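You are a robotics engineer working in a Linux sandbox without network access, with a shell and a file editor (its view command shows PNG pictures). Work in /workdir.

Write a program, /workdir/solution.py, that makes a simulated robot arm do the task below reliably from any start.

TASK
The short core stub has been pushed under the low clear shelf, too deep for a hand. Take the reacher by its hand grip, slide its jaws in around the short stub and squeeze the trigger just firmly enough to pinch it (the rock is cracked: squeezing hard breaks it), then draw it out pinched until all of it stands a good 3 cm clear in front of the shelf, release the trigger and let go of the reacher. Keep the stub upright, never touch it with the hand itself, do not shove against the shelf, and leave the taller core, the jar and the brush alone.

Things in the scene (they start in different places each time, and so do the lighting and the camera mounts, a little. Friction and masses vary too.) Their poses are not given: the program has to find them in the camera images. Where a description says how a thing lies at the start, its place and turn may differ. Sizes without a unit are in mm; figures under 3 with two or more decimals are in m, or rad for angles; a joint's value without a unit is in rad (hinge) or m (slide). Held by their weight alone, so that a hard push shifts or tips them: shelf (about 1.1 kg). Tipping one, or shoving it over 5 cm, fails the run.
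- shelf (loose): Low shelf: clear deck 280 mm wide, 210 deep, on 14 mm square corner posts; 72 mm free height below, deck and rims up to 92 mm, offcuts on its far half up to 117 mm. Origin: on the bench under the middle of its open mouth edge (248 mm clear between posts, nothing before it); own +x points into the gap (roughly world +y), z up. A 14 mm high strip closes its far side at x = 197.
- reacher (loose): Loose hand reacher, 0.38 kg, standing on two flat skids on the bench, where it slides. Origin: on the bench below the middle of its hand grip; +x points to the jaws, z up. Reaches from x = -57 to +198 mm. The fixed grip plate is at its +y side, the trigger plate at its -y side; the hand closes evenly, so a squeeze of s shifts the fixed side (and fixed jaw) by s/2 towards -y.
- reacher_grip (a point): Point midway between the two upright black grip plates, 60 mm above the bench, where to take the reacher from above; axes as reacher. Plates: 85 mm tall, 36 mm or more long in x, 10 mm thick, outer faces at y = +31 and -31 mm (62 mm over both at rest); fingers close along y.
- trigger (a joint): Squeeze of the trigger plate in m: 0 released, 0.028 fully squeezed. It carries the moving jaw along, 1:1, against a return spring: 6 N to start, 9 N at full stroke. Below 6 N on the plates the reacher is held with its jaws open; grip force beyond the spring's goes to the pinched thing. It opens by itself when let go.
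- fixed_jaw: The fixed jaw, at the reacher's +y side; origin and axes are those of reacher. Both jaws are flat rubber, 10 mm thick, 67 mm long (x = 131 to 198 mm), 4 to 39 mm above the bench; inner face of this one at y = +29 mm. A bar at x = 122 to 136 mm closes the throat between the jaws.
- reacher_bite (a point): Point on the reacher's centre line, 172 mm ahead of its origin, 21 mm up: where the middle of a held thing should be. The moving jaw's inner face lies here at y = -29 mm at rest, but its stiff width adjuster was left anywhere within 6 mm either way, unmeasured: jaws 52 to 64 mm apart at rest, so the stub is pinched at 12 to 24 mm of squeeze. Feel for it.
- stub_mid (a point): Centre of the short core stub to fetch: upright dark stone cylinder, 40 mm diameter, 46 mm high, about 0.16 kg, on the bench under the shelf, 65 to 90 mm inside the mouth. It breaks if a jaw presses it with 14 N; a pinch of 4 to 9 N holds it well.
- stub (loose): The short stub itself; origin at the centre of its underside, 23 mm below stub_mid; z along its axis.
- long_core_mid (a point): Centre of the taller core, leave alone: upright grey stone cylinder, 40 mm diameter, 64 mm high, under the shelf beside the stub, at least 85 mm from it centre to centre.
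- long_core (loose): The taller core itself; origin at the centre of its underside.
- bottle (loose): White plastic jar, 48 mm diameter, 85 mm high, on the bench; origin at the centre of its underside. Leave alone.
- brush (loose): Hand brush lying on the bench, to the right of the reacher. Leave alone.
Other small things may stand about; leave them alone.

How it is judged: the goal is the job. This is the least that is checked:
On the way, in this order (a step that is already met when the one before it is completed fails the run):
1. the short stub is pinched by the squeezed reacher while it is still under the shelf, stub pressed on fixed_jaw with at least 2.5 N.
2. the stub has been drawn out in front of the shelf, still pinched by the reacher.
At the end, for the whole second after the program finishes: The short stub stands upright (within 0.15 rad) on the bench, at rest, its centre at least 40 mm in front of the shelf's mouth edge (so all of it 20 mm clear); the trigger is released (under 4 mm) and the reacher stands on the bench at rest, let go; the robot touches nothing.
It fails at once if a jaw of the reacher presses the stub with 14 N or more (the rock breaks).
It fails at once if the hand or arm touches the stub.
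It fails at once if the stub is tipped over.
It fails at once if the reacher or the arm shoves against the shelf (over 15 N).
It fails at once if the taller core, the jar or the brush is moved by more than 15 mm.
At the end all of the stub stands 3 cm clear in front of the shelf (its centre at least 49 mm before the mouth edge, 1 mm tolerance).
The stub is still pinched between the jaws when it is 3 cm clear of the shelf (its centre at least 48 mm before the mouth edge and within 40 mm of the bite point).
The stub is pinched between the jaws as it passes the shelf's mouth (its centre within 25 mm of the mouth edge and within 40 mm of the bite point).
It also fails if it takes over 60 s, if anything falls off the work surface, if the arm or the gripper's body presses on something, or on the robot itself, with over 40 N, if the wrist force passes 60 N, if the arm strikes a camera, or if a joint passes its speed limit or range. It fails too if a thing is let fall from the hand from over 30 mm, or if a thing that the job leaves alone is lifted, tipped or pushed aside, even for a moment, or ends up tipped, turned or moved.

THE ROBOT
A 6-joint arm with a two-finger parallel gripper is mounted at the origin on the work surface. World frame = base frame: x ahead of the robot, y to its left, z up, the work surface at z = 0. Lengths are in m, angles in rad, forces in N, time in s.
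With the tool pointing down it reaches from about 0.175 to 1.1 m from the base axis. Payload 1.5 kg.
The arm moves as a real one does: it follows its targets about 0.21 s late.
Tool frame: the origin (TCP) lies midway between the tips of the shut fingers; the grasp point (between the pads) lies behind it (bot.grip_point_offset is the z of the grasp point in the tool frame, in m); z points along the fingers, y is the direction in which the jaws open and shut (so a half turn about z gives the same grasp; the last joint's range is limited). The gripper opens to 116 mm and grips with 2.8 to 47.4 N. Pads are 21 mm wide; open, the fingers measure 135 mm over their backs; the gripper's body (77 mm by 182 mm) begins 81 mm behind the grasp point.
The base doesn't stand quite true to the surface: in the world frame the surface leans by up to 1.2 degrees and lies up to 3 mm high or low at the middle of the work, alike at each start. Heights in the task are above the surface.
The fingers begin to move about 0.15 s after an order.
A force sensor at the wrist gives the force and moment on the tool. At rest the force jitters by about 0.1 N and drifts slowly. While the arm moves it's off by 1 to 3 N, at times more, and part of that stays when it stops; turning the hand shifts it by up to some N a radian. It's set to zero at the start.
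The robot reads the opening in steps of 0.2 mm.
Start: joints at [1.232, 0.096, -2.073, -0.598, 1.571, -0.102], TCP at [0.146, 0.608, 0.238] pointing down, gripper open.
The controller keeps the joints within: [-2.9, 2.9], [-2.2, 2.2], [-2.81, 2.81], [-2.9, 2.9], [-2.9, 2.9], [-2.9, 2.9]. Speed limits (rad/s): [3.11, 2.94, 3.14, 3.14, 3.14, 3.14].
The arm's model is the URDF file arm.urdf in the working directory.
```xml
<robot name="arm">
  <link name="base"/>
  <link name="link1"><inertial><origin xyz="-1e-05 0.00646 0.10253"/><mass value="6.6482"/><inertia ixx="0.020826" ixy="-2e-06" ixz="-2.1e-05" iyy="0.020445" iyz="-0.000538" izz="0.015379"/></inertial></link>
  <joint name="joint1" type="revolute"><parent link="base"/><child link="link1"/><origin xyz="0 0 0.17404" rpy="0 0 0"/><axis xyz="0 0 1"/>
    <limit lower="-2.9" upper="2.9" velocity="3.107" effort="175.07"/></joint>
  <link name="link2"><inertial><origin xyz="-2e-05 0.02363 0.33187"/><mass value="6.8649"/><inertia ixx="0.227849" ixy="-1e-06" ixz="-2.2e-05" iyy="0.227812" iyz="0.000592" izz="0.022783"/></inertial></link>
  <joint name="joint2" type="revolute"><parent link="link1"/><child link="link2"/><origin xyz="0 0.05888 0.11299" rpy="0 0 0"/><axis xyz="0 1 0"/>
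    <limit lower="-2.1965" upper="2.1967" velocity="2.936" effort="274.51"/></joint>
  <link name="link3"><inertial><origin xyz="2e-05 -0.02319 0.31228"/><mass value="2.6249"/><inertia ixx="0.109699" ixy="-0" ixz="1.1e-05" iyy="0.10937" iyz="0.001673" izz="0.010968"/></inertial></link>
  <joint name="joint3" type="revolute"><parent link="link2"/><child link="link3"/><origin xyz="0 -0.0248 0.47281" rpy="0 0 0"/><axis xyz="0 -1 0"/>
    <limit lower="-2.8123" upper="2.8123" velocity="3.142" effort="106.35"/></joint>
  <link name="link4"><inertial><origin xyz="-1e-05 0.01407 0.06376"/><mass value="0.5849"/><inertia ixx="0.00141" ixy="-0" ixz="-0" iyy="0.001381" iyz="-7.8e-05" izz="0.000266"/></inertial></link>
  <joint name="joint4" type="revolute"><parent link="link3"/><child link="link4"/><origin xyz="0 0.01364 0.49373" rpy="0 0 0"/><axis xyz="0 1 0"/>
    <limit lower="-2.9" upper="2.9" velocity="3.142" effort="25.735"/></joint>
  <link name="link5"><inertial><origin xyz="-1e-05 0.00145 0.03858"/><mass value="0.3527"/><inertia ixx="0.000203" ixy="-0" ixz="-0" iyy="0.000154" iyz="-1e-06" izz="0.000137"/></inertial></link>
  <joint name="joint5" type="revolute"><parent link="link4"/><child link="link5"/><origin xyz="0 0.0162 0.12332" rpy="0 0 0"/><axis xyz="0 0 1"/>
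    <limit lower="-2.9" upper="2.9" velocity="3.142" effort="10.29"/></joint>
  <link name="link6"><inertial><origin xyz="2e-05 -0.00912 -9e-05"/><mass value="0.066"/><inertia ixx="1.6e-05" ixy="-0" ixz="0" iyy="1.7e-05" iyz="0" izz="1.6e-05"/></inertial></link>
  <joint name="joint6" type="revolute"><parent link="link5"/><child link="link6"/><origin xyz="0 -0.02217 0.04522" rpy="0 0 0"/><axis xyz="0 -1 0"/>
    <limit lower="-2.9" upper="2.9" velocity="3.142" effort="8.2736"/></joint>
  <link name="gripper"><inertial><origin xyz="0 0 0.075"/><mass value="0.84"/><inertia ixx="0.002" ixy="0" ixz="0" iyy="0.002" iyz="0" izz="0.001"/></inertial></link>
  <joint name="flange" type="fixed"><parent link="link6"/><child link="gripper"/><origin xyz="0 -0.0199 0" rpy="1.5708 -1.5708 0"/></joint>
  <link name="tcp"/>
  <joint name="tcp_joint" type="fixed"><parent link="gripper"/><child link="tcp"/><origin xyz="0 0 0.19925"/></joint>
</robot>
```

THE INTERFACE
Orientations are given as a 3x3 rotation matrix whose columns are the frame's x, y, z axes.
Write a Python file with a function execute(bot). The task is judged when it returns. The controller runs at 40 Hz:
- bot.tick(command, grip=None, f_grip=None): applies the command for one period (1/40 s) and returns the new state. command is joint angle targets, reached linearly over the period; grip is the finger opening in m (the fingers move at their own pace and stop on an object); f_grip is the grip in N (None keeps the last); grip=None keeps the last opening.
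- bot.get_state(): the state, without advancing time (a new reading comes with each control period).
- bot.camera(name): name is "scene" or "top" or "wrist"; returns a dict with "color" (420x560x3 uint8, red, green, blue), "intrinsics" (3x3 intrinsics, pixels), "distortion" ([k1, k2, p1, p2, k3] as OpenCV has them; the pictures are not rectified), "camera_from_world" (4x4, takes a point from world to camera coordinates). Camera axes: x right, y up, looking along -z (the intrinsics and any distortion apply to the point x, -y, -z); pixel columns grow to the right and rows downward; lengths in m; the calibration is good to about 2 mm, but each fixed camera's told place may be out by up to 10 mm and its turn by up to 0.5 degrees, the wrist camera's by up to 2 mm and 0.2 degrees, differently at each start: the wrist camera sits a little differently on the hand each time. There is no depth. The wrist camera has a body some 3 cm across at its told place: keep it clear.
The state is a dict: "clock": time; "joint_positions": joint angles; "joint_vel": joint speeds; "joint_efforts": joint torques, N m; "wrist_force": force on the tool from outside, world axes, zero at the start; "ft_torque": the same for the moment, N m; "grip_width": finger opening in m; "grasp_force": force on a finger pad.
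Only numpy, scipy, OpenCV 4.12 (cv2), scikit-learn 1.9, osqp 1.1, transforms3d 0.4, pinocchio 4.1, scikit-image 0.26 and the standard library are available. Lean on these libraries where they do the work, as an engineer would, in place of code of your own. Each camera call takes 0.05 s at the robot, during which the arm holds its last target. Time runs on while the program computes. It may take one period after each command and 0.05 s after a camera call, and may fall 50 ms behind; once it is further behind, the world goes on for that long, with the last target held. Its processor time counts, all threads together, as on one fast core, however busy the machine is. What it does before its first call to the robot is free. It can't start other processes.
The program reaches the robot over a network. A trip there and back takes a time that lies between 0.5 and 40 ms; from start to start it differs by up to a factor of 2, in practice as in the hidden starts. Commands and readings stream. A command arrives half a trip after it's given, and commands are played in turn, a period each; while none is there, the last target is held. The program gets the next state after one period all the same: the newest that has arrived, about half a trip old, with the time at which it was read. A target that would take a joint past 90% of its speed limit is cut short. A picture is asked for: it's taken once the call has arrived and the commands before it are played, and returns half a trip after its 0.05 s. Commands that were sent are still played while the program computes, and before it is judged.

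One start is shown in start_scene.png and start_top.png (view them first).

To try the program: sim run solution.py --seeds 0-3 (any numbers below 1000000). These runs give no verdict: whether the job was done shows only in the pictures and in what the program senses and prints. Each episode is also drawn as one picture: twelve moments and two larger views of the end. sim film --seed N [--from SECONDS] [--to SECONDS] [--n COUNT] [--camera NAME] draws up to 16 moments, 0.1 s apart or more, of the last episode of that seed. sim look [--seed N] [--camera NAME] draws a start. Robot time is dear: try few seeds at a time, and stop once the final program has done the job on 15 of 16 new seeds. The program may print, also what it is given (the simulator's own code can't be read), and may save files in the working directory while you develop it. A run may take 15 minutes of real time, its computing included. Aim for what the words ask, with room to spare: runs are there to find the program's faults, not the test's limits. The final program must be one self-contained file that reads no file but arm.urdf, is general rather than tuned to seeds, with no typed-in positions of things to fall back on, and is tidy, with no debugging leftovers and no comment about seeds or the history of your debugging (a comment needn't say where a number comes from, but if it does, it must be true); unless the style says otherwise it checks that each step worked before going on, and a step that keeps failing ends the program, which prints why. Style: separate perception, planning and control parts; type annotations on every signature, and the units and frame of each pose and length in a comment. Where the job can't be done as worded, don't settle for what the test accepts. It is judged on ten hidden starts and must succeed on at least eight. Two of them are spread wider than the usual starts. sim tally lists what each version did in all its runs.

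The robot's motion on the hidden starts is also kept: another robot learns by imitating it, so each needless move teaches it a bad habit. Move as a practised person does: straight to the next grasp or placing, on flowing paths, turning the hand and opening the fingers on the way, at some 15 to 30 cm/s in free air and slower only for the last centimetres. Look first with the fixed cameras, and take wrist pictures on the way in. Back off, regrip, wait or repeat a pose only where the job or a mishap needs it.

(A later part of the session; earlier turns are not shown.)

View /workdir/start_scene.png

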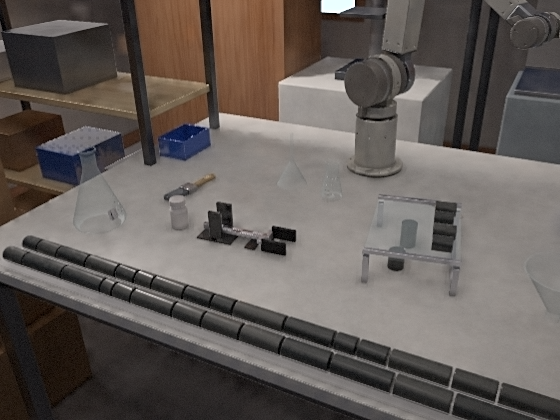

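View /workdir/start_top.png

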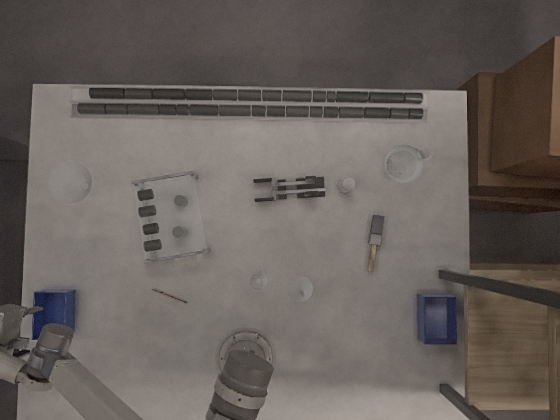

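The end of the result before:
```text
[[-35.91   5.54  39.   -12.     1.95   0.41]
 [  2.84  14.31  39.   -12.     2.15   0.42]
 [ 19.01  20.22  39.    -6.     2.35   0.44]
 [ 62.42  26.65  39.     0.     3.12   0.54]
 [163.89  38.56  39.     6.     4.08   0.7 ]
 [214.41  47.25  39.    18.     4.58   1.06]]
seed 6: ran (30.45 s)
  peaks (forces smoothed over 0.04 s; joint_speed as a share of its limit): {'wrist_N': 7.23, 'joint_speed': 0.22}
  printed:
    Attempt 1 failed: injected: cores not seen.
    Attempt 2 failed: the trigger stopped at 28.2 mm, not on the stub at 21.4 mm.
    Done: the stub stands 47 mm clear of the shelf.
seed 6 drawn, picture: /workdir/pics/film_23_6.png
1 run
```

```bash
cd /workdir; sim film --seed 6 --from 4 --to 30 --n 16 --camera scene
```

View /workdir/pics/film_23_6.png

```text
picture: /workdir/pics/part_0_6.png
```

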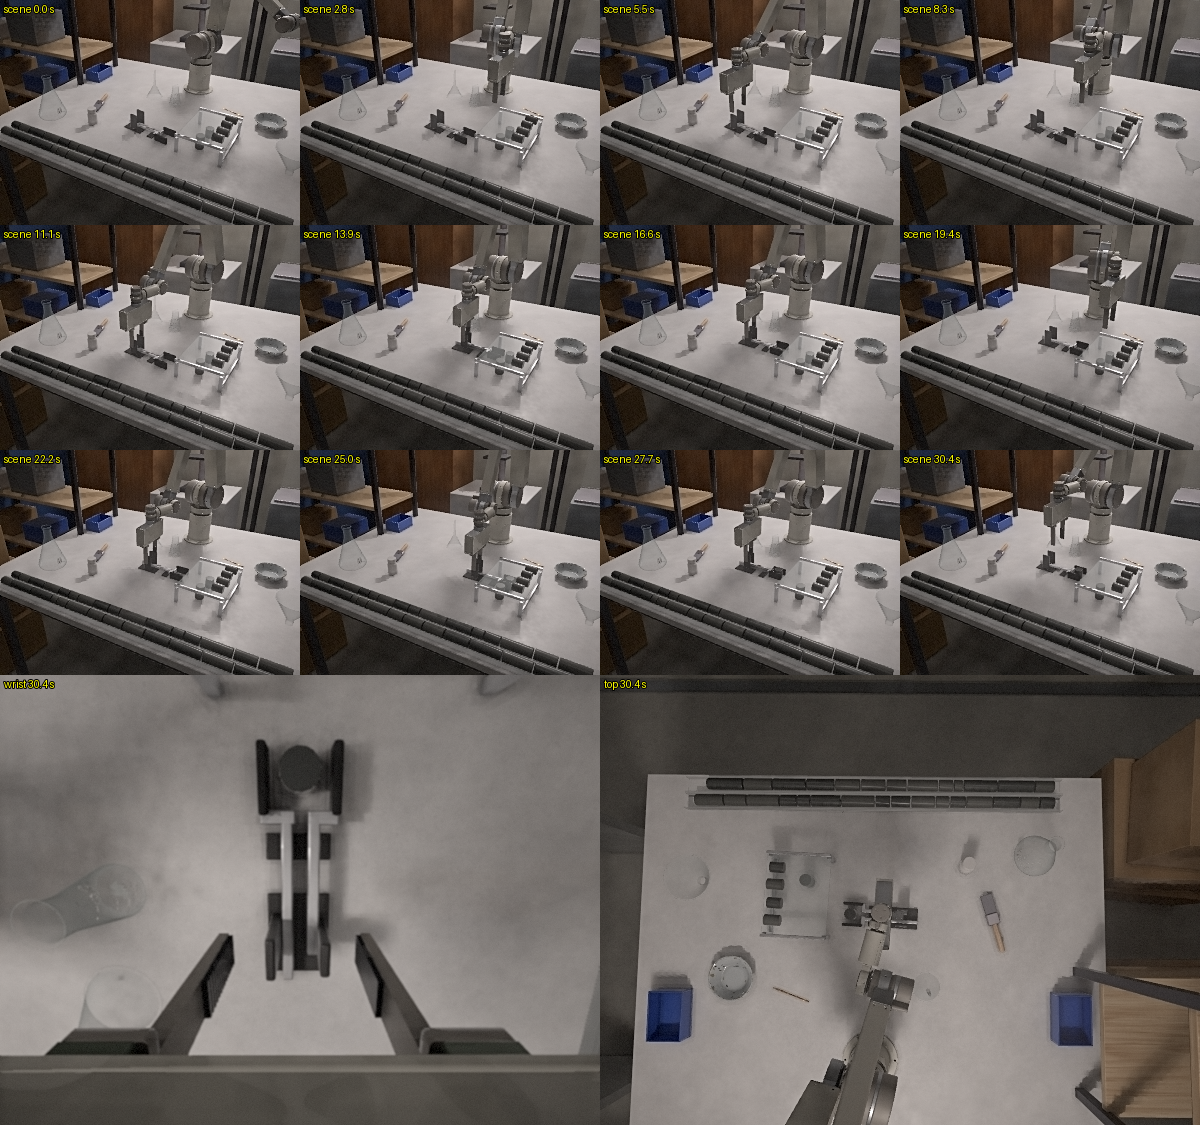

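```bash
cd /workdir; sed -n 1,135p solution.py; echo ......; sed -n '/^def finish/,$p' solution.py | head -330
```

```bash
cd /workdir; sed -n '/^# Control/,$p' solution.py; awk 'length>120{print FILENAME": "FNR}' solution.py; python3 -m pyflakes solution.py 2>&1 | head
```

```bash
cd /workdir; sim run dev/spy.py --seeds 7-11
```

```text
"""Fetch the short core stub from under the low shelf with the hand reacher.

Units are m, rad, s and N. Unless a comment says otherwise, positions are in the BENCH FRAME: the
world frame tilted and raised so that the bench is its plane z = 0. A "planar pose" is the array
(x, y, yaw) of a thing's own frame on the bench; a "hand pose" is (x, y, z, yaw) of the TCP, the
fingers pointing down and yaw being the heading of the tool's x axis (the wrist camera's side).
"""
from __future__ import annotations

from collections import deque
from collections.abc import Callable, Generator, Sequence
from dataclasses import dataclass, field
from itertools import product
from typing import Any

import cv2
import numpy as np
import pinocchio as pin
from scipy.interpolate import BSpline
from scipy.ndimage import gaussian_filter1d, maximum_filter
from scipy.optimize import least_squares
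from scipy.spatial.transform import Rotation

cv2.setNumThreads(1)

Array = np.ndarray


class StepFailed(Exception):
    """A step did not work; the message says why."""


# ======================================================================================
# Geometry
# ======================================================================================

# The robot's lean against the bench, alike at each start, from touching the bench with the shut
# fingers: world z = BENCH_HEIGHT + BENCH_SLOPE . (x, y), in m.
BENCH_HEIGHT = 0.0019
BENCH_SLOPE = (-0.0007, 0.0160)
WORLD_FROM_BENCH = np.eye(4)
WORLD_FROM_BENCH[:3, :3] = Rotation.from_rotvec([BENCH_SLOPE[1], -BENCH_SLOPE[0], 0.0]).as_matrix()
WORLD_FROM_BENCH[2, 3] = BENCH_HEIGHT

# Sizes from the task's description, m.
CORE_RADIUS = 0.020
JAR_RADIUS = 0.024
JAR_HEIGHT = 0.085
GRIP_HEIGHT = 0.060  # where the grasp point takes the plates
PLATES_WIDTH = 0.062  # over both grip plates, trigger released
BITE_X = 0.172  # reacher frame
JAW_TIP_X = 0.198  # reacher frame
REACHER_MIDDLE = np.array([0.0705, 0.0])  # reacher frame: middle of its outline on the bench
REACHER_HALF_SIZE = np.array([0.1275, 0.042])  # of that outline, with the fingers on the plates
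JAW_FACE_Y = 0.029  # reacher frame: the fixed jaw's inner face, and nominally minus the moving one's

# The rims of the cores' top faces as they show in pictures, a little inside the described sizes, m.
RIM_RADIUS = 0.0197
STUB_RIM_Z = 0.0435
TALL_RIM_Z = 0.062


def place(pose: Array, points: Array) -> Array:
    """Points (..., 2 or 3; m) of the frame with the given planar pose, in that pose's parent frame."""
    c, s = np.cos(pose[2]), np.sin(pose[2])
    out = np.array(points, float)
    x, y = out[..., 0].copy(), out[..., 1].copy()
    out[..., 0] = pose[0] + c * x - s * y
    out[..., 1] = pose[1] + s * x + c * y
    return out


def compose(a: Array, b: Array) -> Array:
    """Planar pose b, given in frame a, in a's parent frame."""
    return np.append(place(a, b[:2]), a[2] + b[2])


def invert(pose: Array) -> Array:
    """Planar pose of the parent frame in the frame with the given planar pose."""
    return np.append(place(np.array([0.0, 0.0, -pose[2]]), -pose[:2]), -pose[2])


def box(x0: float, x1: float, y0: float, y1: float, z0: float, z1: float) -> Array:
    """Corners (8, 3; m) of a box whose bounds are given in mm."""
    return np.array(list(product((x0, x1), (y0, y1), (z0, z1)))) / 1000


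def circle(radius: float, height: float, count: int = 24) -> Array:
    """Points (count, 3; m) of a level circle about the z axis."""
    angle = np.arange(count) * 2 * np.pi / count
    return np.column_stack([radius * np.cos(angle), radius * np.sin(angle), np.full(count, height)])


def offcut(x0: float, x1: float, y: float) -> Array:
    """Points (m, shelf frame) round the ends of an offcut lying along x on the deck; arguments in mm."""
    rim = circle(0.0173, 0.0, 16)
    return np.vstack([np.column_stack([np.full(16, x / 1000), rim[:, 0] + y / 1000, rim[:, 1] + 0.0978])
                      for x in (x0, x1)])


@dataclass
class Shape:
    """A thing as convex parts, each a point set (n, 3; m) in the thing's own frame."""
    dark: list[Array]  # parts whose outline is fitted
    bright: list[Array] = field(default_factory=list)  # parts that only hide outlines


def reacher_shape(adjuster: float = 0.0) -> Shape:
    """The released reacher as it looks in pictures; adjuster (m) is the moving jaw's offset towards +y."""
    return Shape(
        dark=[box(131, 196, 29.5, 38.5, 7, 37),  # fixed jaw
              box(131, 196, -38.5, -29.5, 7, 37) + [0.0, adjuster, 0.0],  # moving jaw
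              box(-20, 20, 20.5, 29.7, 4, 85),  # fixed plate
              box(-18, 18, -29.7, -20.5, 4, 85),  # trigger plate
              box(-55, 44, -35.3, 35.3, 0, 4),  # rear skid
              box(83, 112, -35.3, 35.3, 0, 4)],  # front skid
        bright=[box(-54, 134, 3, 15, 10, 42), box(-18, 134, -23, -11, 10, 42),  # rods
                box(120, 135, -40, 34, 8, 42)])  # throat bar


def footprint_distance(points: Array) -> Array:
    """Distance (m, negative inside) of points (..., 2+; m, reacher frame) from the held reacher's outline."""
    outside = np.abs(points[..., :2] - REACHER_MIDDLE) - REACHER_HALF_SIZE
    return np.linalg.norm(np.maximum(outside, 0), axis=-1) + np.minimum(outside.max(-1), 0)


# The shelf is clear, so it is known by the four dark offcuts on its deck.
SHELF = Shape([offcut(147, 196.5, 85), offcut(147, 190.6, 30), offcut(147, 196.5, -30), offcut(147, 190.6, -85)])
SHELF_POSTS = np.array([[0.007, 0.131], [0.007, -0.131]])  # m, shelf frame: the two at the mouth


# ======================================================================================
# Perception
# ======================================================================================

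......
def finish(job: Generator[None, None, Any]) -> Any:
    """Run a sliced computation to its end in one go and return its result."""
    while True:
        try:
            next(job)
        except StopIteration as done:
            return done.value


def shelf_model(values: Array) -> tuple[Shape, Array]:
    """Parameters: the shelf's planar pose."""
    return SHELF, values


def reacher_model(values: Array) -> tuple[Shape, Array]:
    """Parameters: the reacher's planar pose and, optionally, its adjuster's offset (m)."""
    return reacher_shape(*values[3:]), values[:3]


def core_model(values: Array) -> tuple[Shape, Array]:
    """Parameters: x, y and height (m) of the middle of a core's top face."""
    return Shape([circle(RIM_RADIUS, values[2], 32)]), np.array([values[0], values[1], 0.0])


def find_roughly(top: View, model: Model, name: str) -> Array:
    """Planar pose of the shelf or the reacher from the top camera, good to some 20 mm."""
    shape, _ = model(np.zeros(3))
    pose, _ = search_shape(top, shape, WORK_CENTRE, WORK_REACH, np.radians(np.arange(15, 166, 6)), 0.005)
    pose, score = search_shape(top, shape, pose[:2], (0.02, 0.02), pose[2] + np.radians(np.arange(-6, 7, 1.5)), 0.003)
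    if score < 0.3:
        raise StepFailed(f"the top camera does not show the {name} (match {score:.2f})")
    return pose


def find_closely(views: Sequence[View], model: Model, guess: Array, name: str) -> Generator[None, None, Array]:
    """The model's parameters from wrist pictures; the first must show most of the thing."""
    values = np.array(guess, float)
    values[:3], _ = search_shape(views[0], model(values)[0], values[:2], (0.03, 0.03),
                                 values[2] + np.radians([-3.0, 0.0, 3.0]), 0.003)
    yield
    fit = yield from fit_outline(views, model, values, (7, 4, 2.5, 2))
    if fit.support < 0.45:
        raise StepFailed(f"the wrist pictures do not show the {name} well (outline {fit.support:.0%})")
    return fit.values


def gradient(plan: Array) -> Array:
    """Gradient of a plan view per cell, as x + iy."""
    return cv2.Sobel(plan, cv2.CV_32F, 0, 1, scale=1 / 8) + 1j * cv2.Sobel(plan, cv2.CV_32F, 1, 0, scale=1 / 8)


def ring_mean(vectors: Array, radius: float, order: int) -> Array:
    """Mean outward part of a complex field round each cell, at a radius in cells; order 2 for doubled angles."""
    steps = np.arange(-int(radius) - 3, int(radius) + 4)
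    radial = steps[:, None] + 1j * steps[None, :]
    weight = np.exp(-0.5 * ((np.abs(radial) - radius) / 0.65) ** 2)
    kernel = weight / weight.sum() * np.exp(1j * order * np.angle(radial))
    return sum(cv2.filter2D(part(vectors).astype(np.float32), -1, part(kernel).astype(np.float32),
                            borderType=cv2.BORDER_CONSTANT) for part in (np.real, np.imag))


def rim_votes(view: View, grid: Array, cell: float) -> Array:
    """For each point of a level grid (m), how much the view shows a core's rim around it, at most 1."""
    pixels = view.project(grid)
    slope = gradient(sample(view.gray, pixels))
    usable = cv2.erode(sample(view.usable, pixels), np.ones((3, 3), np.uint8))
    # Squaring doubles the angle, so that dark-to-bright and bright-to-dark edges count alike.
    return ring_mean(usable * slope ** 2 / (np.abs(slope) ** 2 + 2.0 ** 2), RIM_RADIUS / cell, 2)


def find_cores(views: Sequence[View], shelf: Array) -> Generator[None, None, tuple[Array, Array]]:
    """Places (x, y; m) of the stub and of the taller core, told apart by the parallax of their tops."""
    cell = 0.00125
    grid = plan_grid((-0.11, 0.14, -0.13, 0.13), cell, 0.0)  # shelf frame
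    places = place(shelf, grid)
    votes = {}
    for height in (STUB_RIM_Z, TALL_RIM_Z):
        votes[height] = np.zeros(grid.shape[:2])
        for view in views:
            votes[height] += rim_votes(view, places + [0.0, 0.0, height], cell) / len(views)
            yield
    either = np.maximum(*votes.values())
    cores = []  # x, y, height
    for _ in range(2):
        at = np.unravel_index(np.argmax(either), either.shape)
        either[np.linalg.norm(grid - grid[at], axis=-1) < 0.05] = -1
        height = max(votes, key=lambda h: votes[h][at])
        fit = yield from fit_outline(views, core_model, np.append(places[at][:2], height), (3, 2, 2), signed=False)
        if fit.support < 0.4:
            raise StepFailed(f"the wrist pictures do not show both cores well (outline {fit.support:.0%})")
        cores.append(fit.values)
    stub, tall = sorted(cores, key=lambda core: core[2])
    if tall[2] - stub[2] < 0.008 or abs(stub[2] - STUB_RIM_Z) > 0.009:
        raise StepFailed(f"cores {stub[2] * 1000:.0f} and {tall[2] * 1000:.0f} mm high: cannot tell which is the stub")

    def stub_model(values: Array) -> tuple[Shape, Array]:
        return core_model(np.append(values, STUB_RIM_Z))

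    fit = yield from fit_outline(views, stub_model, stub[:2], (2,), signed=False)
    return fit.values, tall[:2]


def register(view: View, reacher: Array) -> None:
    """Shift a fixed camera's projection so that it shows the reacher at its known planar pose."""
    view.shift = np.zeros(2)
    shape = reacher_shape()
    points = np.vstack(shape.dark)
    corner = np.floor(view.project(place(reacher, points)).min(0)).astype(int) - 5
    size = np.ceil(view.project(place(reacher, points)).max(0)).astype(int) + 5 - corner
    template = np.ones(size[::-1], np.float32)
    for parts, value in ((shape.dark, 0), (shape.bright, 1)):
        for part in parts:
            fill_hull(template, view.project(place(reacher, part)) - corner, value)
    slack = 12  # px
    columns, rows = np.meshgrid(*(np.arange(-slack, n + slack) for n in size))
    window = sample(view.gray, np.stack([columns, rows], -1) + corner)
    at = cv2.minMaxLoc(cv2.matchTemplate(window, template, cv2.TM_CCOEFF_NORMED))[3]
    view.shift = np.array(at, float) - slack


def find_jar(views: Sequence[View], reacher: Array) -> Generator[None, None, Array]:
    """The jar as discs (0 or 1, 3: x, y, radius; m), if it stands near the reacher, from its faint outline."""
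    spots = place(reacher, plan_grid((-0.2, 0.16, -0.2, 0.2), 0.004, 0.0))
    score = np.zeros(spots.shape[:2])
    angles = np.radians(np.arange(0, 360, 30))
    for view in views:
        gx, gy = (cv2.Sobel(view.gray, cv2.CV_32F, dx, 1 - dx, scale=1 / 8) for dx in (1, 0))
        gain = 1 / np.sqrt(gx * gx + gy * gy + 2.0 ** 2)
        for part in reacher_shape().dark + reacher_shape().bright:
            fill_hull(gain, view.project(place(reacher, part)), 0)
        slope = np.dstack([gx * gain, gy * gain])
        # Over the size of the jar the projection is taken as linear about its axis.
        foot, lid = view.project(spots), view.project(spots + [0.0, 0.0, JAR_HEIGHT])
        away = spots[..., :2] - view.centre[:2]
        away = np.dstack([away / np.linalg.norm(away, axis=-1, keepdims=True), spots[..., 2]])
        deep = view.project(spots + JAR_RADIUS * away) - foot
        wide = view.project(spots + JAR_RADIUS * away[..., [1, 0, 2]] * [-1, 1, 0]) - foot
        outline = []  # pixel and tangent
        for c, s in zip(np.cos(angles), np.sin(angles)):
            if c > -0.1:
                outline.append((lid + 0.9 * (c * deep + s * wide), c * wide - s * deep))
                outline.append((foot - c * deep - s * wide, c * wide - s * deep))
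        for share, side in product((0.15, 0.35, 0.55, 0.9), (-1, 1)):
            outline.append((foot + share * (lid - foot) + side * wide, lid - foot))
        yield
        for pixel, tangent in outline:
            g = sample(slope, pixel)
            across = g[..., 0] * tangent[..., 1] - g[..., 1] * tangent[..., 0]
            along = g[..., 0] * tangent[..., 0] + g[..., 1] * tangent[..., 1]
            score += (across ** 2 - along ** 2) / (tangent[..., 0] ** 2 + tangent[..., 1] ** 2) / len(outline)
        yield
    score[footprint_distance(place(invert(reacher), spots)) < JAR_RADIUS] = 0
    at = np.unravel_index(np.argmax(score), score.shape)
    found = score[at] / len(views) > 0.36
    return np.array([[*spots[at][:2], JAR_RADIUS]]) if found else np.zeros((0, 3))


def find_brush(top: View) -> Array:
    """The brush as discs (n, 3: x, y, radius; m), from its wooden handle and its dark bristles."""
    cell = 0.004
    low, high = WORK_CENTRE - WORK_REACH, WORK_CENTRE + WORK_REACH
    grid = plan_grid((low[0] - 0.1, high[0], low[1] - 0.1, high[1]), cell, 0.012)
    color = sample(cv2.blur(top.color, (2, 2)), top.project(grid)).astype(np.float32) + 1
    warmth = np.log(color[..., 0] / color[..., 2])
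    count, labels = cv2.connectedComponents((warmth > np.median(warmth) + 0.14).astype(np.uint8))
    discs = np.zeros((0, 3))
    for label in np.flatnonzero(np.bincount(labels.ravel(), minlength=count) * cell ** 2 > 0.001)[1:]:
        handle = grid[labels == label][:, :2]
        middle = handle.mean(0)
        axis = np.linalg.svd(handle - middle, full_matrices=False)[2][0]
        if not 0.07 < np.ptp(handle @ axis) < 0.14:
            continue
        ends = middle + np.array([-1, 1])[:, None, None] * np.linspace(0.10, 0.14, 5)[:, None] * axis
        ends_gray = sample(top.gray, top.project(np.dstack([ends, np.full((2, 5), 0.012)]))).mean(1)
        axis = axis if ends_gray[1] < ends_gray[0] else -axis
        stations = np.arange(-0.04, 0.141, 0.02)  # m from the handle's middle towards the bristles
        radii = np.where(stations > 0.05, 0.026, 0.014)
        discs = np.vstack([discs, np.column_stack([middle + stations[:, None] * axis, radii])])
    return discs


def find_glassware(top: View, shelf: Array, reacher: Array) -> Generator[None, None, Array]:
    """Round things on the open bench as discs (n, 3: x, y, radius; m), from their faint sharp rims."""
    cell = 0.0035
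    low, high = WORK_CENTRE - WORK_REACH, WORK_CENTRE + WORK_REACH
    grid = plan_grid((low[0] - 0.1, high[0], low[1], shelf[1] + 0.1), cell, 0.005)
    plan = np.log(sample(top.gray, top.project(grid)) + 5)
    slope = gradient(plan - cv2.GaussianBlur(plan, (0, 0), 2.5))  # without the soft shadows
    slope /= np.sqrt(np.abs(slope) ** 2 + 0.008 ** 2)
    radii = np.arange(0.024, 0.052, 0.003)
    scores = []
    for radius in radii:
        scores.append(ring_mean(slope, radius / cell, 1) * np.sqrt(radius / 0.027))  # a long rim is seldom chance
        yield
    score, radius = np.max(scores, 0), radii[np.argmax(scores, 0)]
    beside_reacher = footprint_distance(place(invert(reacher), grid)) < radius + 0.035
    at_shelf = np.all(np.abs(place(invert(shelf), grid)[..., :2] - [0.1, 0.0]) < [0.18, 0.2], -1)
    found = (score == maximum_filter(score, 15)) & (score > 0.56) & ~beside_reacher & ~at_shelf
    return np.column_stack([grid[found][:, :2], radius[found]])


def find_clutter(top: View, scene: View, shelf: Array, reacher: Array) -> Generator[None, None, Array]:
    """Things to keep off as discs (n, 3: x, y, radius; m); these and the planar poses as the top camera has them."""
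    register(scene, reacher)
    jar = yield from find_jar((top, scene), reacher)
    glassware = yield from find_glassware(top, shelf, reacher)
    yield
    return np.vstack([jar, glassware, find_brush(top)])


def find_fetched_stub(view: View, expected: Array) -> Array:
    """Place (x, y; m) of the upright stub, sought in one wrist picture near where it is expected."""
    cell = 0.00125
    grid = plan_grid((expected[0] - 0.06, expected[0] + 0.06, expected[1] - 0.06, expected[1] + 0.06), cell, STUB_RIM_Z)
    votes = rim_votes(view, grid, cell)
    at = np.unravel_index(np.argmax(votes), votes.shape)
    if votes[at] < 0.25:
        raise StepFailed("the stub's top face is not to be seen between the jaws")
    return grid[at][:2]


@dataclass
class Layout:
    """Where things stand."""
    shelf: Array  # planar pose
    reacher: Array  # planar pose
    adjuster: float = 0.0  # m, the moving jaw's offset towards the reacher's +y
    stub: Array = field(default_factory=lambda: np.full(2, np.nan))  # x, y; m
    tall_core: Array = field(default_factory=lambda: np.full(2, np.nan))  # x, y; m
    clutter: Array | None = None  # discs: x, y, radius; m

    @property
    def stub_clearance(self) -> float:
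        """How far (m) all of the stub stands in front of the shelf's mouth."""
        return float(-place(invert(self.shelf), self.stub)[0] - CORE_RADIUS)


# ======================================================================================
# Planning
# ======================================================================================

PERIOD = 0.025  # s
LAG = 0.21  # s by which the arm trails its targets
LAG_TICKS = round(LAG / PERIOD)
ACCELERATION = 0.6  # m/s^2
YAW_LEVER = 0.17  # m: a turn counts as the way a point this far from the axis travels
AIR_SPEED = 0.28  # m/s
SLIDE_SPEED = 0.17  # m/s, reacher on the open bench
ENTRY_SPEED = 0.07  # m/s, the last centimetres to the grip and to the stub
DRAW_SPEED = 0.12  # m/s, with the stub
ENTRY_LENGTH = 0.085  # m of straight run before the bite point reaches the stub
DRAWN_X = -0.066  # m, shelf frame: where the stub's centre is to end
WANTED_CLEARANCE = 0.022  # m between the sliding reacher and other things
LEAST_CLEARANCE = 0.005  # m between it and the posts or cores


def hand_pose(frame: Array, x: float, y: float, z: float) -> Array:
    """Hand pose at x, y (m) of the frame with the given planar pose, heading as it does, z (m) up."""
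    return np.array([*place(frame, np.array([x, y])), z, frame[2]])


def planar(hand: Array) -> Array:
    """The planar pose of a hand pose."""
    return hand[..., [0, 1, 3]]


def curve(controls: Sequence[Array], degree: int, count: int) -> Array:
    """Count samples of the B-spline that runs from the first control point to the last."""
    knots = np.r_[np.zeros(degree), np.linspace(0, 1, len(controls) - degree + 1), np.ones(degree)]
    return BSpline(knots, np.array(controls), degree)(np.linspace(0, 1, count))


def timed(poses: Array, speed: float, end_speed: float, end_length: float = 0.0) -> Array:
    """A smooth trajectory, one hand pose a period, along the hand poses (n, 4), from rest to rest.

    It keeps under speed (m/s), and under end_speed (m/s) for the last end_length (m).
    """
    way = np.r_[0, np.cumsum(np.linalg.norm(np.diff(poses, axis=0) * [1, 1, 1, YAW_LEVER], axis=1) + 1e-6)]
    stations = np.linspace(0, way[-1], 600)
    dense = np.column_stack([np.interp(stations, way, column) for column in poses.T])
    step = stations[1]
    heading = gaussian_filter1d(np.gradient(dense[:, :3], step, axis=0), 0.004 / max(step, 1e-4), axis=0)
    curvature = np.linalg.norm(np.gradient(heading, step, axis=0), axis=1)
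    slowing = end_speed ** 2 + 0.5 * ACCELERATION * np.maximum(way[-1] - stations - end_length, 0)
    squared = np.minimum(np.minimum(speed ** 2, slowing), 2 * ACCELERATION / (curvature + 1e-9))
    squared[[0, -1]] = 0
    gain = 2 * ACCELERATION * stations  # limits the change of the squared speed along the way
    squared = np.minimum.accumulate(squared - gain) + gain
    pace = np.sqrt(np.maximum(np.minimum.accumulate((squared + gain)[::-1])[::-1] - gain, 0))
    times = np.r_[0, np.cumsum(2 * np.diff(stations) / (pace[1:] + pace[:-1]))]
    reached = np.interp(np.arange(-4 * PERIOD, times[-1] + 5 * PERIOD, PERIOD), times, stations)
    path = np.column_stack([np.interp(reached, way, column) for column in poses.T])
    return gaussian_filter1d(path, 2.0, axis=0, mode="nearest", truncate=2.0)


def plan_approach(start: Array, layout: Layout, grip_z: float) -> Array:
    """One sweep from the start hand pose over the shelf and down onto the reacher's grip (TCP at grip_z, m)."""
    controls = [start, hand_pose(layout.shelf, 0.15, 0.06, 0.19), hand_pose(layout.shelf, -0.02, 0.02, 0.18),
                hand_pose(layout.reacher, 0.05, 0.0, 0.16), hand_pose(layout.reacher, 0.0, 0.0, 0.10),
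                hand_pose(layout.reacher, 0.0, 0.0, grip_z)]
    return timed(curve(controls, 2, 300), AIR_SPEED, ENTRY_SPEED, 0.03)


def last_index(beyond: Array) -> int:
    """Index of the target that is being sent when the arm itself passes the last pose flagged True."""
    return int(np.flatnonzero(np.r_[True, beyond[1:]])[-1]) + LAG_TICKS


def picture_ticks(path: Array, layout: Layout) -> tuple[list[int], list[int]]:
    """Where on the approach to take wrist pictures of the shelf, and where of the reacher."""
    depth = place(invert(layout.shelf), path[:, :2])[:, 0]
    distance = np.linalg.norm(path[:, :2] - layout.reacher[:2], axis=1)
    return ([last_index(depth > min(x, depth.max() - 0.005)) for x in (0.085, 0.025, -0.035)],
            [last_index(distance > d) for d in (0.16, 0.08)])


def clearances(poses: Array, discs: Array) -> Array:
    """Gaps (poses, discs; m) between the reacher at planar poses (n, 3) and discs (k, 3: x, y, radius)."""
    offset = (discs[:, 0] + 1j * discs[:, 1]) - (poses[:, :1] + 1j * poses[:, 1:2])
    offset = offset * np.exp(-1j * poses[:, 2:])
    return footprint_distance(np.stack([offset.real, offset.imag], -1)) - discs[:, 2]


def plan_slide(layout: Layout) -> Generator[None, None, tuple[Array, float]]:
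    """The reacher's planar poses (n, 3) up to the bite, and the length (m) to draw it back from there.

    Of a family of curves that end in a straight run onto the stub, takes the shortest that keeps clear,
    preferring those that line up early, enter the shelf squarely and never back up.
    """
    start = layout.reacher
```

```text
# Control
# ======================================================================================

OPENING = 0.078  # m: clears the plates, yet passes things that stand beside the reacher
HOLD_OPENING = PLATES_WIDTH - 0.003  # m: the fingers are stopped by the plates before it
SHUT = 0.028  # m: narrower than the fully squeezed grip, so that the grip force decides
HOLD_FORCE = 5.0  # N: under the trigger spring's preload
FEEL_FORCE = 3.0  # N beyond the spring's while the jaws close
FEEL_SPEED = 0.035  # m/s
FEEL_GAP = 0.012  # m: fingers this far behind their order have met something
PINCH_FORCE = 6.5  # N on the stub
BUMP_FORCE = np.array([10.0, 10.0, 25.0])  # N of change at the wrist, along x, y and z, that mean a collision
TRIM_RATE = 2.8  # 1/s: how fast a pose error is trimmed out
CARRIED_WEIGHT = 1.5  # N of the reacher's weight that the hand takes, so that its skids slide freely
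LIFT_RATE = 0.0005  # m/s for each N that the hand takes too little
MAX_LIFT = 0.002  # m
TRIM_LOW = np.array([-0.010, -0.010, -0.001, -0.02])  # m, m, m, rad
TRIM_HIGH = np.array([0.010, 0.010, 0.005, 0.02])
ENOUGH_CLEARANCE = 0.033  # m between the fetched stub and the shelf
ATTEMPTS = 3
LATEST_ATTEMPT = 36.0  # s: no new attempt starts later


def spring_force(squeeze: float) -> float:
    """Force (N) of the trigger's return spring at a squeeze (m)."""
    return float(np.interp(squeeze, (0.0, 0.028), (6.0, 9.0)))


class Arm:
    """Streams hand poses and finger orders to the robot, one period at a time."""

    def __init__(self, bot: Any) -> None:
        self.model = pin.buildModelFromUrdf("arm.urdf")
        self.data = self.model.createData()
        self.tcp = self.model.getFrameId("tcp")
        self.bot = bot
        self.state: dict[str, Any] = bot.get_state()
        self.joints = np.array(self.state["joint_positions"], float)  # the last targets, rad
        self.opening: float = OPENING  # m, ordered
        self.force: float = HOLD_FORCE  # N, ordered
        self.path = hand_of(self.tool(self.joints))[None]  # hand poses, one a period
        self.index = 0  # of the last one sent
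        self.sent: deque[tuple[float, Array]] = deque([(self.state["clock"], self.target)], maxlen=24)
        self.trim = np.zeros(4)  # added to each hand pose sent
        self.loaded = False  # whether the hand holds the reacher
        self.wrist_force = np.zeros(3)  # N, world axes, smoothed
        self.calm_force = np.zeros(3)  # N, world axes: what the sensor reads with nothing touched
        self.guarded = False  # whether a bump fails the step
        # The camera's pose on the hand, read while the arm still stands.
        self.camera_from_tool = bot.camera("wrist")["camera_from_world"] @ WORLD_FROM_BENCH @ self.tool(self.joints)

    def tool(self, joints: Array) -> Array:
        """4x4 pose (m) of the TCP at the joint angles."""
        pin.framesForwardKinematics(self.model, self.data, joints)
        return np.linalg.solve(WORLD_FROM_BENCH, self.data.oMf[self.tcp].homogeneous)

    def solve(self, hand: Array) -> Array:
        """Joint angles (rad) for a hand pose, next to the last targets."""
        c, s = np.cos(hand[3]), np.sin(hand[3])
        goal = WORLD_FROM_BENCH @ np.array([[c, s, 0, hand[0]], [s, -c, 0, hand[1]], [0, 0, -1, hand[2]], [0, 0, 0, 1]])
        joints = self.joints.copy()
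        for _ in range(12):
            pin.framesForwardKinematics(self.model, self.data, joints)
            now = self.data.oMf[self.tcp]
            error = np.r_[goal[:3, 3] - now.translation, pin.log3(goal[:3, :3] @ now.rotation.T)]
            if np.abs(error).max() < 1e-6:
                if np.all(np.abs(joints) < self.model.upperPositionLimit - 0.02):
                    return joints
                break
            jacobian = pin.computeFrameJacobian(self.model, self.data, joints, self.tcp, pin.LOCAL_WORLD_ALIGNED)
            joints += np.linalg.solve(jacobian, error)
        raise StepFailed(f"the arm cannot reach {np.round(hand, 3)}")

    @property
    def target(self) -> Array:
        """The hand pose last sent."""
        return self.path[self.index]

    @property
    def hand(self) -> Array:
        """The measured hand pose."""
        return hand_of(self.tool(np.asarray(self.state["joint_positions"], float)))

    @property
    def squeeze(self) -> float:
        """How far (m) the fingers have pressed the trigger in."""
        return PLATES_WIDTH - self.state["grip_width"]

    def tick(self) -> None:
        """Send the path's next pose, or hold its last; raises on a bump."""
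        self.index = min(self.index + 1, len(self.path) - 1)
        self.joints = self.solve(self.target + self.trim)
        self.sent.append((self.state["clock"], self.target))
        self.state = self.bot.tick(self.joints, grip=self.opening, f_grip=self.force)
        self.wrist_force += 0.3 * (self.state["wrist_force"] - self.wrist_force)
        self.update_trim()
        if self.guarded and np.linalg.norm((self.wrist_force - self.calm_force) / BUMP_FORCE) > 1:
            raise StepFailed(f"met something with the hand at {np.round(self.hand, 3)}")

    def update_trim(self) -> None:
        """Under load the joints give by some mm: trim that out, and keep the hand's weight off the skids."""
        if not self.loaded:
            self.trim *= 0.88
            return
        clocks, poses = zip(*self.sent)
        moments = self.state["clock"] - LAG + np.linspace(-0.1, 0.1, 5)
        due = np.array([np.interp(moments, clocks, column).mean() for column in np.transpose(poses)])
        rate = TRIM_RATE * (due - self.hand)
        if np.allclose(due, self.target, rtol=0, atol=1e-5):
            rate[[0, 1, 3]] = 0  # at rest the joints stick, and more trim would only strain them
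        lifting = LIFT_RATE * (self.wrist_force[2] - self.calm_force[2] + CARRIED_WEIGHT)
        rate[2] = min(lifting, rate[2] + TRIM_RATE * MAX_LIFT)
        self.trim = np.clip(self.trim + PERIOD * rate, TRIM_LOW, TRIM_HIGH)

    def tare(self) -> None:
        """Take the present wrist force as that of a free hand, and guard against bumps from now on."""
        self.calm_force, self.guarded = self.wrist_force.copy(), True

    def start(self, path: Array) -> None:
        """Take up a new trajectory of hand poses (n, 4)."""
        self.path, self.index = path, 0

    def run_to(self, index: int) -> None:
        """Follow the trajectory up to the given index."""
        while self.index < min(index, len(self.path) - 1):
            self.tick()

    def run_out(self) -> None:
        """Follow the trajectory to its end."""
        self.run_to(len(self.path))

    def wait(self, ticks: int) -> None:
        """Let some periods pass."""
        for _ in range(ticks):
            self.tick()

    def meanwhile(self, job: Generator[None, None, Any]) -> Any:
        """Run a sliced computation, one slice a period, while the arm moves on; returns its result."""
        while True:
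            self.tick()
            try:
                next(job)
            except StopIteration as done:
                return done.value

    def bend_to(self, goal: Array, ticks: int) -> None:
        """Ease the rest of the trajectory over, within some periods, so that it ends at another hand pose."""
        rest = self.path[self.index:]
        rest = np.vstack([rest, np.repeat(rest[-1:], max(ticks + 1 - len(rest), 0), axis=0)])
        share = 0.5 - 0.5 * np.cos(np.pi * np.minimum(np.arange(len(rest)) / ticks, 1))
        self.path = np.vstack([self.path[:self.index], rest + share[:, None] * (goal - rest[-1])])

    def picture(self, index: int) -> tuple[View, Array]:
        """A wrist picture taken at an index of the trajectory, and the hand pose it was taken from."""
        self.run_to(index)
        shot = self.bot.camera("wrist")
        tool = np.linalg.solve(shot["camera_from_world"] @ WORLD_FROM_BENCH, self.camera_from_tool)
        view = View(shot)
        view.hide_hand(tool, self.state["grip_width"])
        return view, hand_of(tool)

    def wait_for_width(self, reached: Callable[[float], bool]) -> bool:
        """Wait up to a second for the finger opening (m) to meet a condition; tells whether it did."""
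        for _ in range(40):
            if reached(self.state["grip_width"]):
                return True
            self.tick()
        return False


def hand_of(tool: Array) -> Array:
    """The hand pose of a 4x4 TCP pose."""
    return np.append(tool[:3, 3], np.arctan2(tool[1, 0], tool[0, 0]))


class Fetch:
    """The job's steps, each of which checks its own outcome and raises StepFailed otherwise."""

    def __init__(self, bot: Any) -> None:
        self.arm = Arm(bot)
        self.grip_z: float = GRIP_HEIGHT + bot.grip_point_offset  # m, TCP height when holding the reacher
        self.top, self.scene = View(bot.camera("top")), View(bot.camera("scene"))
        self.layout = Layout(find_roughly(self.top, shelf_model, "shelf"),
                             find_roughly(self.top, reacher_model, "reacher"))
        self.in_hand: Array | None = None  # the reacher's planar pose in the hand, while it is held

    def approach(self) -> None:
        """Fly over the shelf and down to the grip, measuring everything on the way."""
        arm, layout = self.arm, self.layout
        arm.start(plan_approach(arm.target, layout, self.grip_z))
        shelf_ticks, reacher_ticks = picture_ticks(arm.path, layout)
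        rough_middle = place(layout.reacher, REACHER_MIDDLE)
        first_look = layout.clutter is None
        rough_clutter = (arm.meanwhile(find_clutter(self.top, self.scene, layout.shelf, layout.reacher))
                         if first_look else None)
        shelf_views = [arm.picture(index)[0] for index in shelf_ticks]
        arm.tare()
        reacher_views: list[View] = []
        values = np.append(layout.reacher, layout.adjuster)
        for index in reacher_ticks:
            reacher_views.insert(0, arm.picture(index)[0])
            values = arm.meanwhile(find_closely(reacher_views, reacher_model, values, "reacher"))
            layout.reacher, layout.adjuster = values[:3], float(np.clip(values[3], -0.006, 0.006))
            arm.bend_to(hand_pose(layout.reacher, 0.0, 0.0, self.grip_z), 14)
        if first_look:
            # The top camera's error is much the same for the clutter as for the reacher.
            layout.clutter = rough_clutter + np.append(place(layout.reacher, REACHER_MIDDLE) - rough_middle, 0.0)
        layout.shelf = arm.meanwhile(find_closely(shelf_views, shelf_model, layout.shelf, "shelf"))
        layout.stub, layout.tall_core = arm.meanwhile(find_cores(shelf_views, layout.shelf))

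    def grasp(self) -> None:
        """Take the grip lightly, so that the jaws stay open."""
        arm = self.arm
        arm.run_out()
        arm.opening, arm.force = HOLD_OPENING, HOLD_FORCE
        arm.wait(LAG_TICKS)
        arm.tare()
        closed = arm.wait_for_width(lambda width: width < PLATES_WIDTH + 0.002)
        arm.loaded = True
        arm.trim[2] = 0.001
        arm.wait(3)
        if not closed or abs(arm.squeeze) > 0.003 or arm.state["grasp_force"] < HOLD_FORCE / 2:
            raise StepFailed(f"the fingers closed to {arm.state['grip_width'] * 1000:.1f} mm, not on the plates")
        self.in_hand = np.zeros(3)

    def slide_in(self, poses: Array) -> None:
        """Slide the reacher along its planar poses, checking on the way how it sits in the hand."""
        arm = self.arm
        hands = carrying(poses, self.in_hand, self.grip_z)
        arm.start(timed(np.vstack([arm.target, hands[1:]]), SLIDE_SPEED, ENTRY_SPEED, 0.07))
        to_go = np.linalg.norm(arm.path[:, :2] - arm.path[-1, :2], axis=1)
        view, hand = arm.picture(last_index(to_go > ENTRY_LENGTH + 0.005))
        shape = reacher_shape(self.layout.adjuster)

        def held_model(values: Array) -> tuple[Shape, Array]:
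            return shape, compose(planar(hand), values)

        fit = arm.meanwhile(fit_outline([view], held_model, self.in_hand, (7, 3, 2)))
        if fit.support < 0.3 or abs(fit.values[2]) > 0.1:
            raise StepFailed(f"the reacher does not sit in the hand as it should (outline {fit.support:.0%})")
        self.in_hand = fit.values
        arm.bend_to(carrying(poses[-1:], self.in_hand, self.grip_z)[0], 10)
        arm.run_out()

    def pinch(self) -> float:
        """Close the jaws softly until they meet the stub, then firm up the pinch; returns the squeeze (m)."""
        arm = self.arm
        while arm.opening > SHUT and arm.state["grip_width"] < arm.opening + FEEL_GAP:
            arm.opening -= FEEL_SPEED * PERIOD
            arm.force = spring_force(PLATES_WIDTH - arm.opening) + FEEL_FORCE
            arm.tick()
        arm.opening = SHUT
        for pinch in np.linspace(FEEL_FORCE, PINCH_FORCE, 6)[1:]:
            arm.force = spring_force(arm.squeeze) + pinch
            arm.tick()
        arm.wait(3)
        expected = 2 * (JAW_FACE_Y - CORE_RADIUS) - self.layout.adjuster
        if abs(arm.squeeze - expected) > 0.005 or arm.squeeze > 0.027:
            raise StepFailed(f"the trigger stopped at {arm.squeeze * 1000:.1f} mm, not on the stub "
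                             f"at {expected * 1000:.1f} mm")
        return arm.squeeze

    def back_out(self, length: float) -> None:
        """Draw the reacher straight back by length (m)."""
        arm = self.arm
        goal = hand_pose(planar(arm.target), -length, 0.0, self.grip_z)
        arm.start(timed(np.array([arm.target, goal]), DRAW_SPEED, DRAW_SPEED))
        arm.run_out()
        arm.wait(LAG_TICKS - 3)

    def draw(self, length: float, squeeze: float) -> None:
        """Draw the stub out by length (m); the trigger stays at its squeeze (m) as long as the stub is held."""
        self.back_out(length)
        if self.arm.squeeze > squeeze + 0.002:
            raise StepFailed("the stub slipped out of the jaws")

    def let_go(self) -> None:
        """Ease the trigger off, open the fingers and rise until the wrist camera looks down on the jaws."""
        arm = self.arm
        if self.in_hand is not None:
            self.layout.reacher = compose(planar(arm.target), self.in_hand)
            self.in_hand = None
        arm.start(arm.target[None])
        arm.opening = OPENING
        if not arm.wait_for_width(lambda width: width > PLATES_WIDTH + 0.003):
            raise StepFailed("the fingers do not open")
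        arm.loaded = False
        here = planar(arm.target)
        height = max(arm.target[2], 0.16)
        controls = [arm.target, hand_pose(here, 0.0, 0.0, height - 0.02), hand_pose(here, 0.05, 0.0, height)]
        arm.start(timed(curve(controls, 2, 60), AIR_SPEED, AIR_SPEED))
        arm.run_out()

    def check_result(self) -> None:
        """See that the stub stands upright and clear of the shelf."""
        layout = self.layout
        view, _ = self.arm.picture(0)
        layout.stub = find_fetched_stub(view, place(layout.reacher, np.array([BITE_X, 0.0])))
        if layout.stub_clearance < ENOUGH_CLEARANCE:
            raise StepFailed(f"the stub stands only {layout.stub_clearance * 1000:.0f} mm clear of the shelf")

    def attempt(self) -> None:
        """Do the job once."""
        self.approach()
        if self.layout.stub_clearance >= ENOUGH_CLEARANCE:  # an earlier attempt got it out after all
            self.let_go()
            return
        poses, draw = self.arm.meanwhile(plan_slide(self.layout))
        self.grasp()
        self.slide_in(poses)
        self.draw(draw, self.pinch())
        self.let_go()
        self.check_result()

    def recover(self) -> None:
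        """After a failed step: stop, take the open jaws out from under the shelf, let go and rise."""
        arm = self.arm
        arm.guarded = False
        arm.start(timed(np.array([arm.target, arm.hand]), AIR_SPEED, AIR_SPEED))
        arm.run_out()
        if self.in_hand is not None:
            arm.opening = HOLD_OPENING
            arm.wait_for_width(lambda width: width > HOLD_OPENING - 0.001)
            arm.force = HOLD_FORCE
            arm.wait(LAG_TICKS)
            tip = place(planar(arm.target), np.array([JAW_TIP_X, 0.0]))
            inside = place(invert(self.layout.shelf), tip)[0]
            if inside > -0.02:
                self.back_out(inside + 0.03)
        self.let_go()


def execute(bot: Any) -> None:
    """Fetch the stub; a failed step leads to a fresh look and another attempt."""
    try:
        job = Fetch(bot)
        for attempt in range(1, ATTEMPTS + 1):
            try:
                job.attempt()
                print(f"Done: the stub stands {job.layout.stub_clearance * 1000:.0f} mm clear of the shelf.")
                return
            except StepFailed as failure:
                print(f"Attempt {attempt} failed: {failure}.")
                job.recover()
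            if job.arm.state["clock"] > LATEST_ATTEMPT:
                break
        print("Giving up: out of attempts or time.")
    except StepFailed as failure:
        print(f"Giving up: {failure}.")
```

```text
seed 7: ran (15.11 s)
  peaks (forces smoothed over 0.04 s; joint_speed as a share of its limit): {'wrist_N': 3.88, 'joint_speed': 0.18}
  printed:
    Done: the stub stands 47 mm clear of the shelf.
    approach@0.2 grasp@5.3 slide_in@6.2 pinch@9.6 draw@10.4 let_go@12.3 check_result@13.8
    support [0.87, 0.79, 0.81, 0.84, 0.74, 0.79, 0.65] heights [61.9, 43.7] inhand [0.0842 0.7008 2.5913]
    squeeze 15.1 exp 14.3 end 15.4 grasp_force 14.1 stub [-0.0672 -0.0512] tall [0.0737 0.0536] clutter 23
    F horiz max 2.3  z -4.3..2.0 mean -1.3
    gap 54.3 lateral@60,45,35,25,10: [-56.4 -47.  -40.3 -35.9 -27.8] end [-154.8   -1.7] max close speed 35
    r_564_140
seed 8: ran (14.11 s)
  peaks (forces smoothed over 0.04 s; joint_speed as a share of its limit): {'wrist_N': 7.18, 'joint_speed': 0.26}
  printed:
    Done: the stub stands 47 mm clear of the shelf.
    approach@0.2 grasp@5.0 slide_in@5.8 pinch@8.4 draw@9.4 let_go@11.2 check_result@12.8
    support [0.86, 0.79, 0.8, 0.82, 0.77, 0.82, 0.6] heights [42.9, 62.8] inhand [ 0.2297  1.5734 -5.5566]
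    squeeze 17.6 exp 16.5 end 17.8 grasp_force 14.4 stub [-0.0671  0.0472] tall [ 0.0737 -0.0493] clutter 13
    F horiz max 2.3  z -3.6..5.0 mean -0.9
    gap 56.5 lateral@60,45,35,25,10: [31.  31.  30.4 24.8 15.7] end [-156.2   -0.3] max close speed 35
    r_465_56
seed 9: ran (14.28 s)
  peaks (forces smoothed over 0.04 s; joint_speed as a share of its limit): {'wrist_N': 3.32, 'joint_speed': 0.24}
  printed:
    Done: the stub stands 46 mm clear of the shelf.
    approach@0.2 grasp@5.1 slide_in@5.9 pinch@8.7 draw@9.7 let_go@11.4 check_result@12.9
    support [0.88, 0.77, 0.77, 0.77, 0.68, 0.77, 0.57] heights [44.2, 62.7] inhand [1.0375 0.2625 1.4378]
    squeeze 16.3 exp 15.4 end 16.3 grasp_force 14.2 stub [-0.0657  0.0553] tall [ 0.072  -0.0496] clutter 16
    F horiz max 2.7  z -3.3..2.8 mean -1.4
    gap 55.4 lateral@60,45,35,25,10: [21.5 17.  13.4 11.5  8.1] end [-150.5    1.3] max close speed 35
    r_489_79
seed 10: ran (15.11 s)
  peaks (forces smoothed over 0.04 s; joint_speed as a share of its limit): {'wrist_N': 7.75, 'joint_speed': 0.18}
  printed:
    Done: the stub stands 48 mm clear of the shelf.
    approach@0.2 grasp@5.5 slide_in@6.4 pinch@9.6 draw@10.5 let_go@12.3 check_result@13.8
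    support [0.81, 0.83, 0.78, 0.81, 0.89, 0.85, 0.66] heights [42.1, 61.1] inhand [-1.0349  1.9916 -5.8354]
    squeeze 15.8 exp 14.7 end 15.8 grasp_force 14.2 stub [-0.0676 -0.0439] tall [0.0793 0.0442] clutter 15
    F horiz max 3.1  z -3.7..6.4 mean -1.3
    gap 54.7 lateral@60,45,35,25,10: [-61.4 -56.8 -54.2 -50.  -43.5] end [-148.1   -1.6] max close speed 35
    r_635_23
seed 11: ran (13.76 s)
  peaks (forces smoothed over 0.04 s; joint_speed as a share of its limit): {'wrist_N': 3.17, 'joint_speed': 0.28}
  printed:
    Done: the stub stands 46 mm clear of the shelf.
    approach@0.2 grasp@4.8 slide_in@5.6 pinch@8.2 draw@9.2 let_go@10.9 check_result@12.4
    support [0.78, 0.76, 0.67, 0.66, 0.59, 0.52, 0.69] heights [59.9, 39.8] inhand [ 0.9635  0.1384 -2.8905]
    squeeze 18.7 exp 17.1 end 18.7 grasp_force 14.5 stub [-0.0661  0.0252] tall [ 0.089 -0.048] clutter 15
    F horiz max 1.9  z -3.3..-0.9 mean -1.8
    gap 57.1 lateral@60,45,35,25,10: [26.5 19.8 14.3 11.4  6.8] end [-138.2    0.3] max close speed 35
    r_423_111
seed 7 drawn, picture: /workdir/pics/film_28_7.png
seed 8 drawn, picture: /workdir/pics/film_28_8.png
seed 9 drawn, picture: /workdir/pics/film_28_9.png
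seed 10 drawn, picture: /workdir/pics/film_28_10.png
seed 11 drawn, picture: /workdir/pics/film_28_11.png
5 run
```

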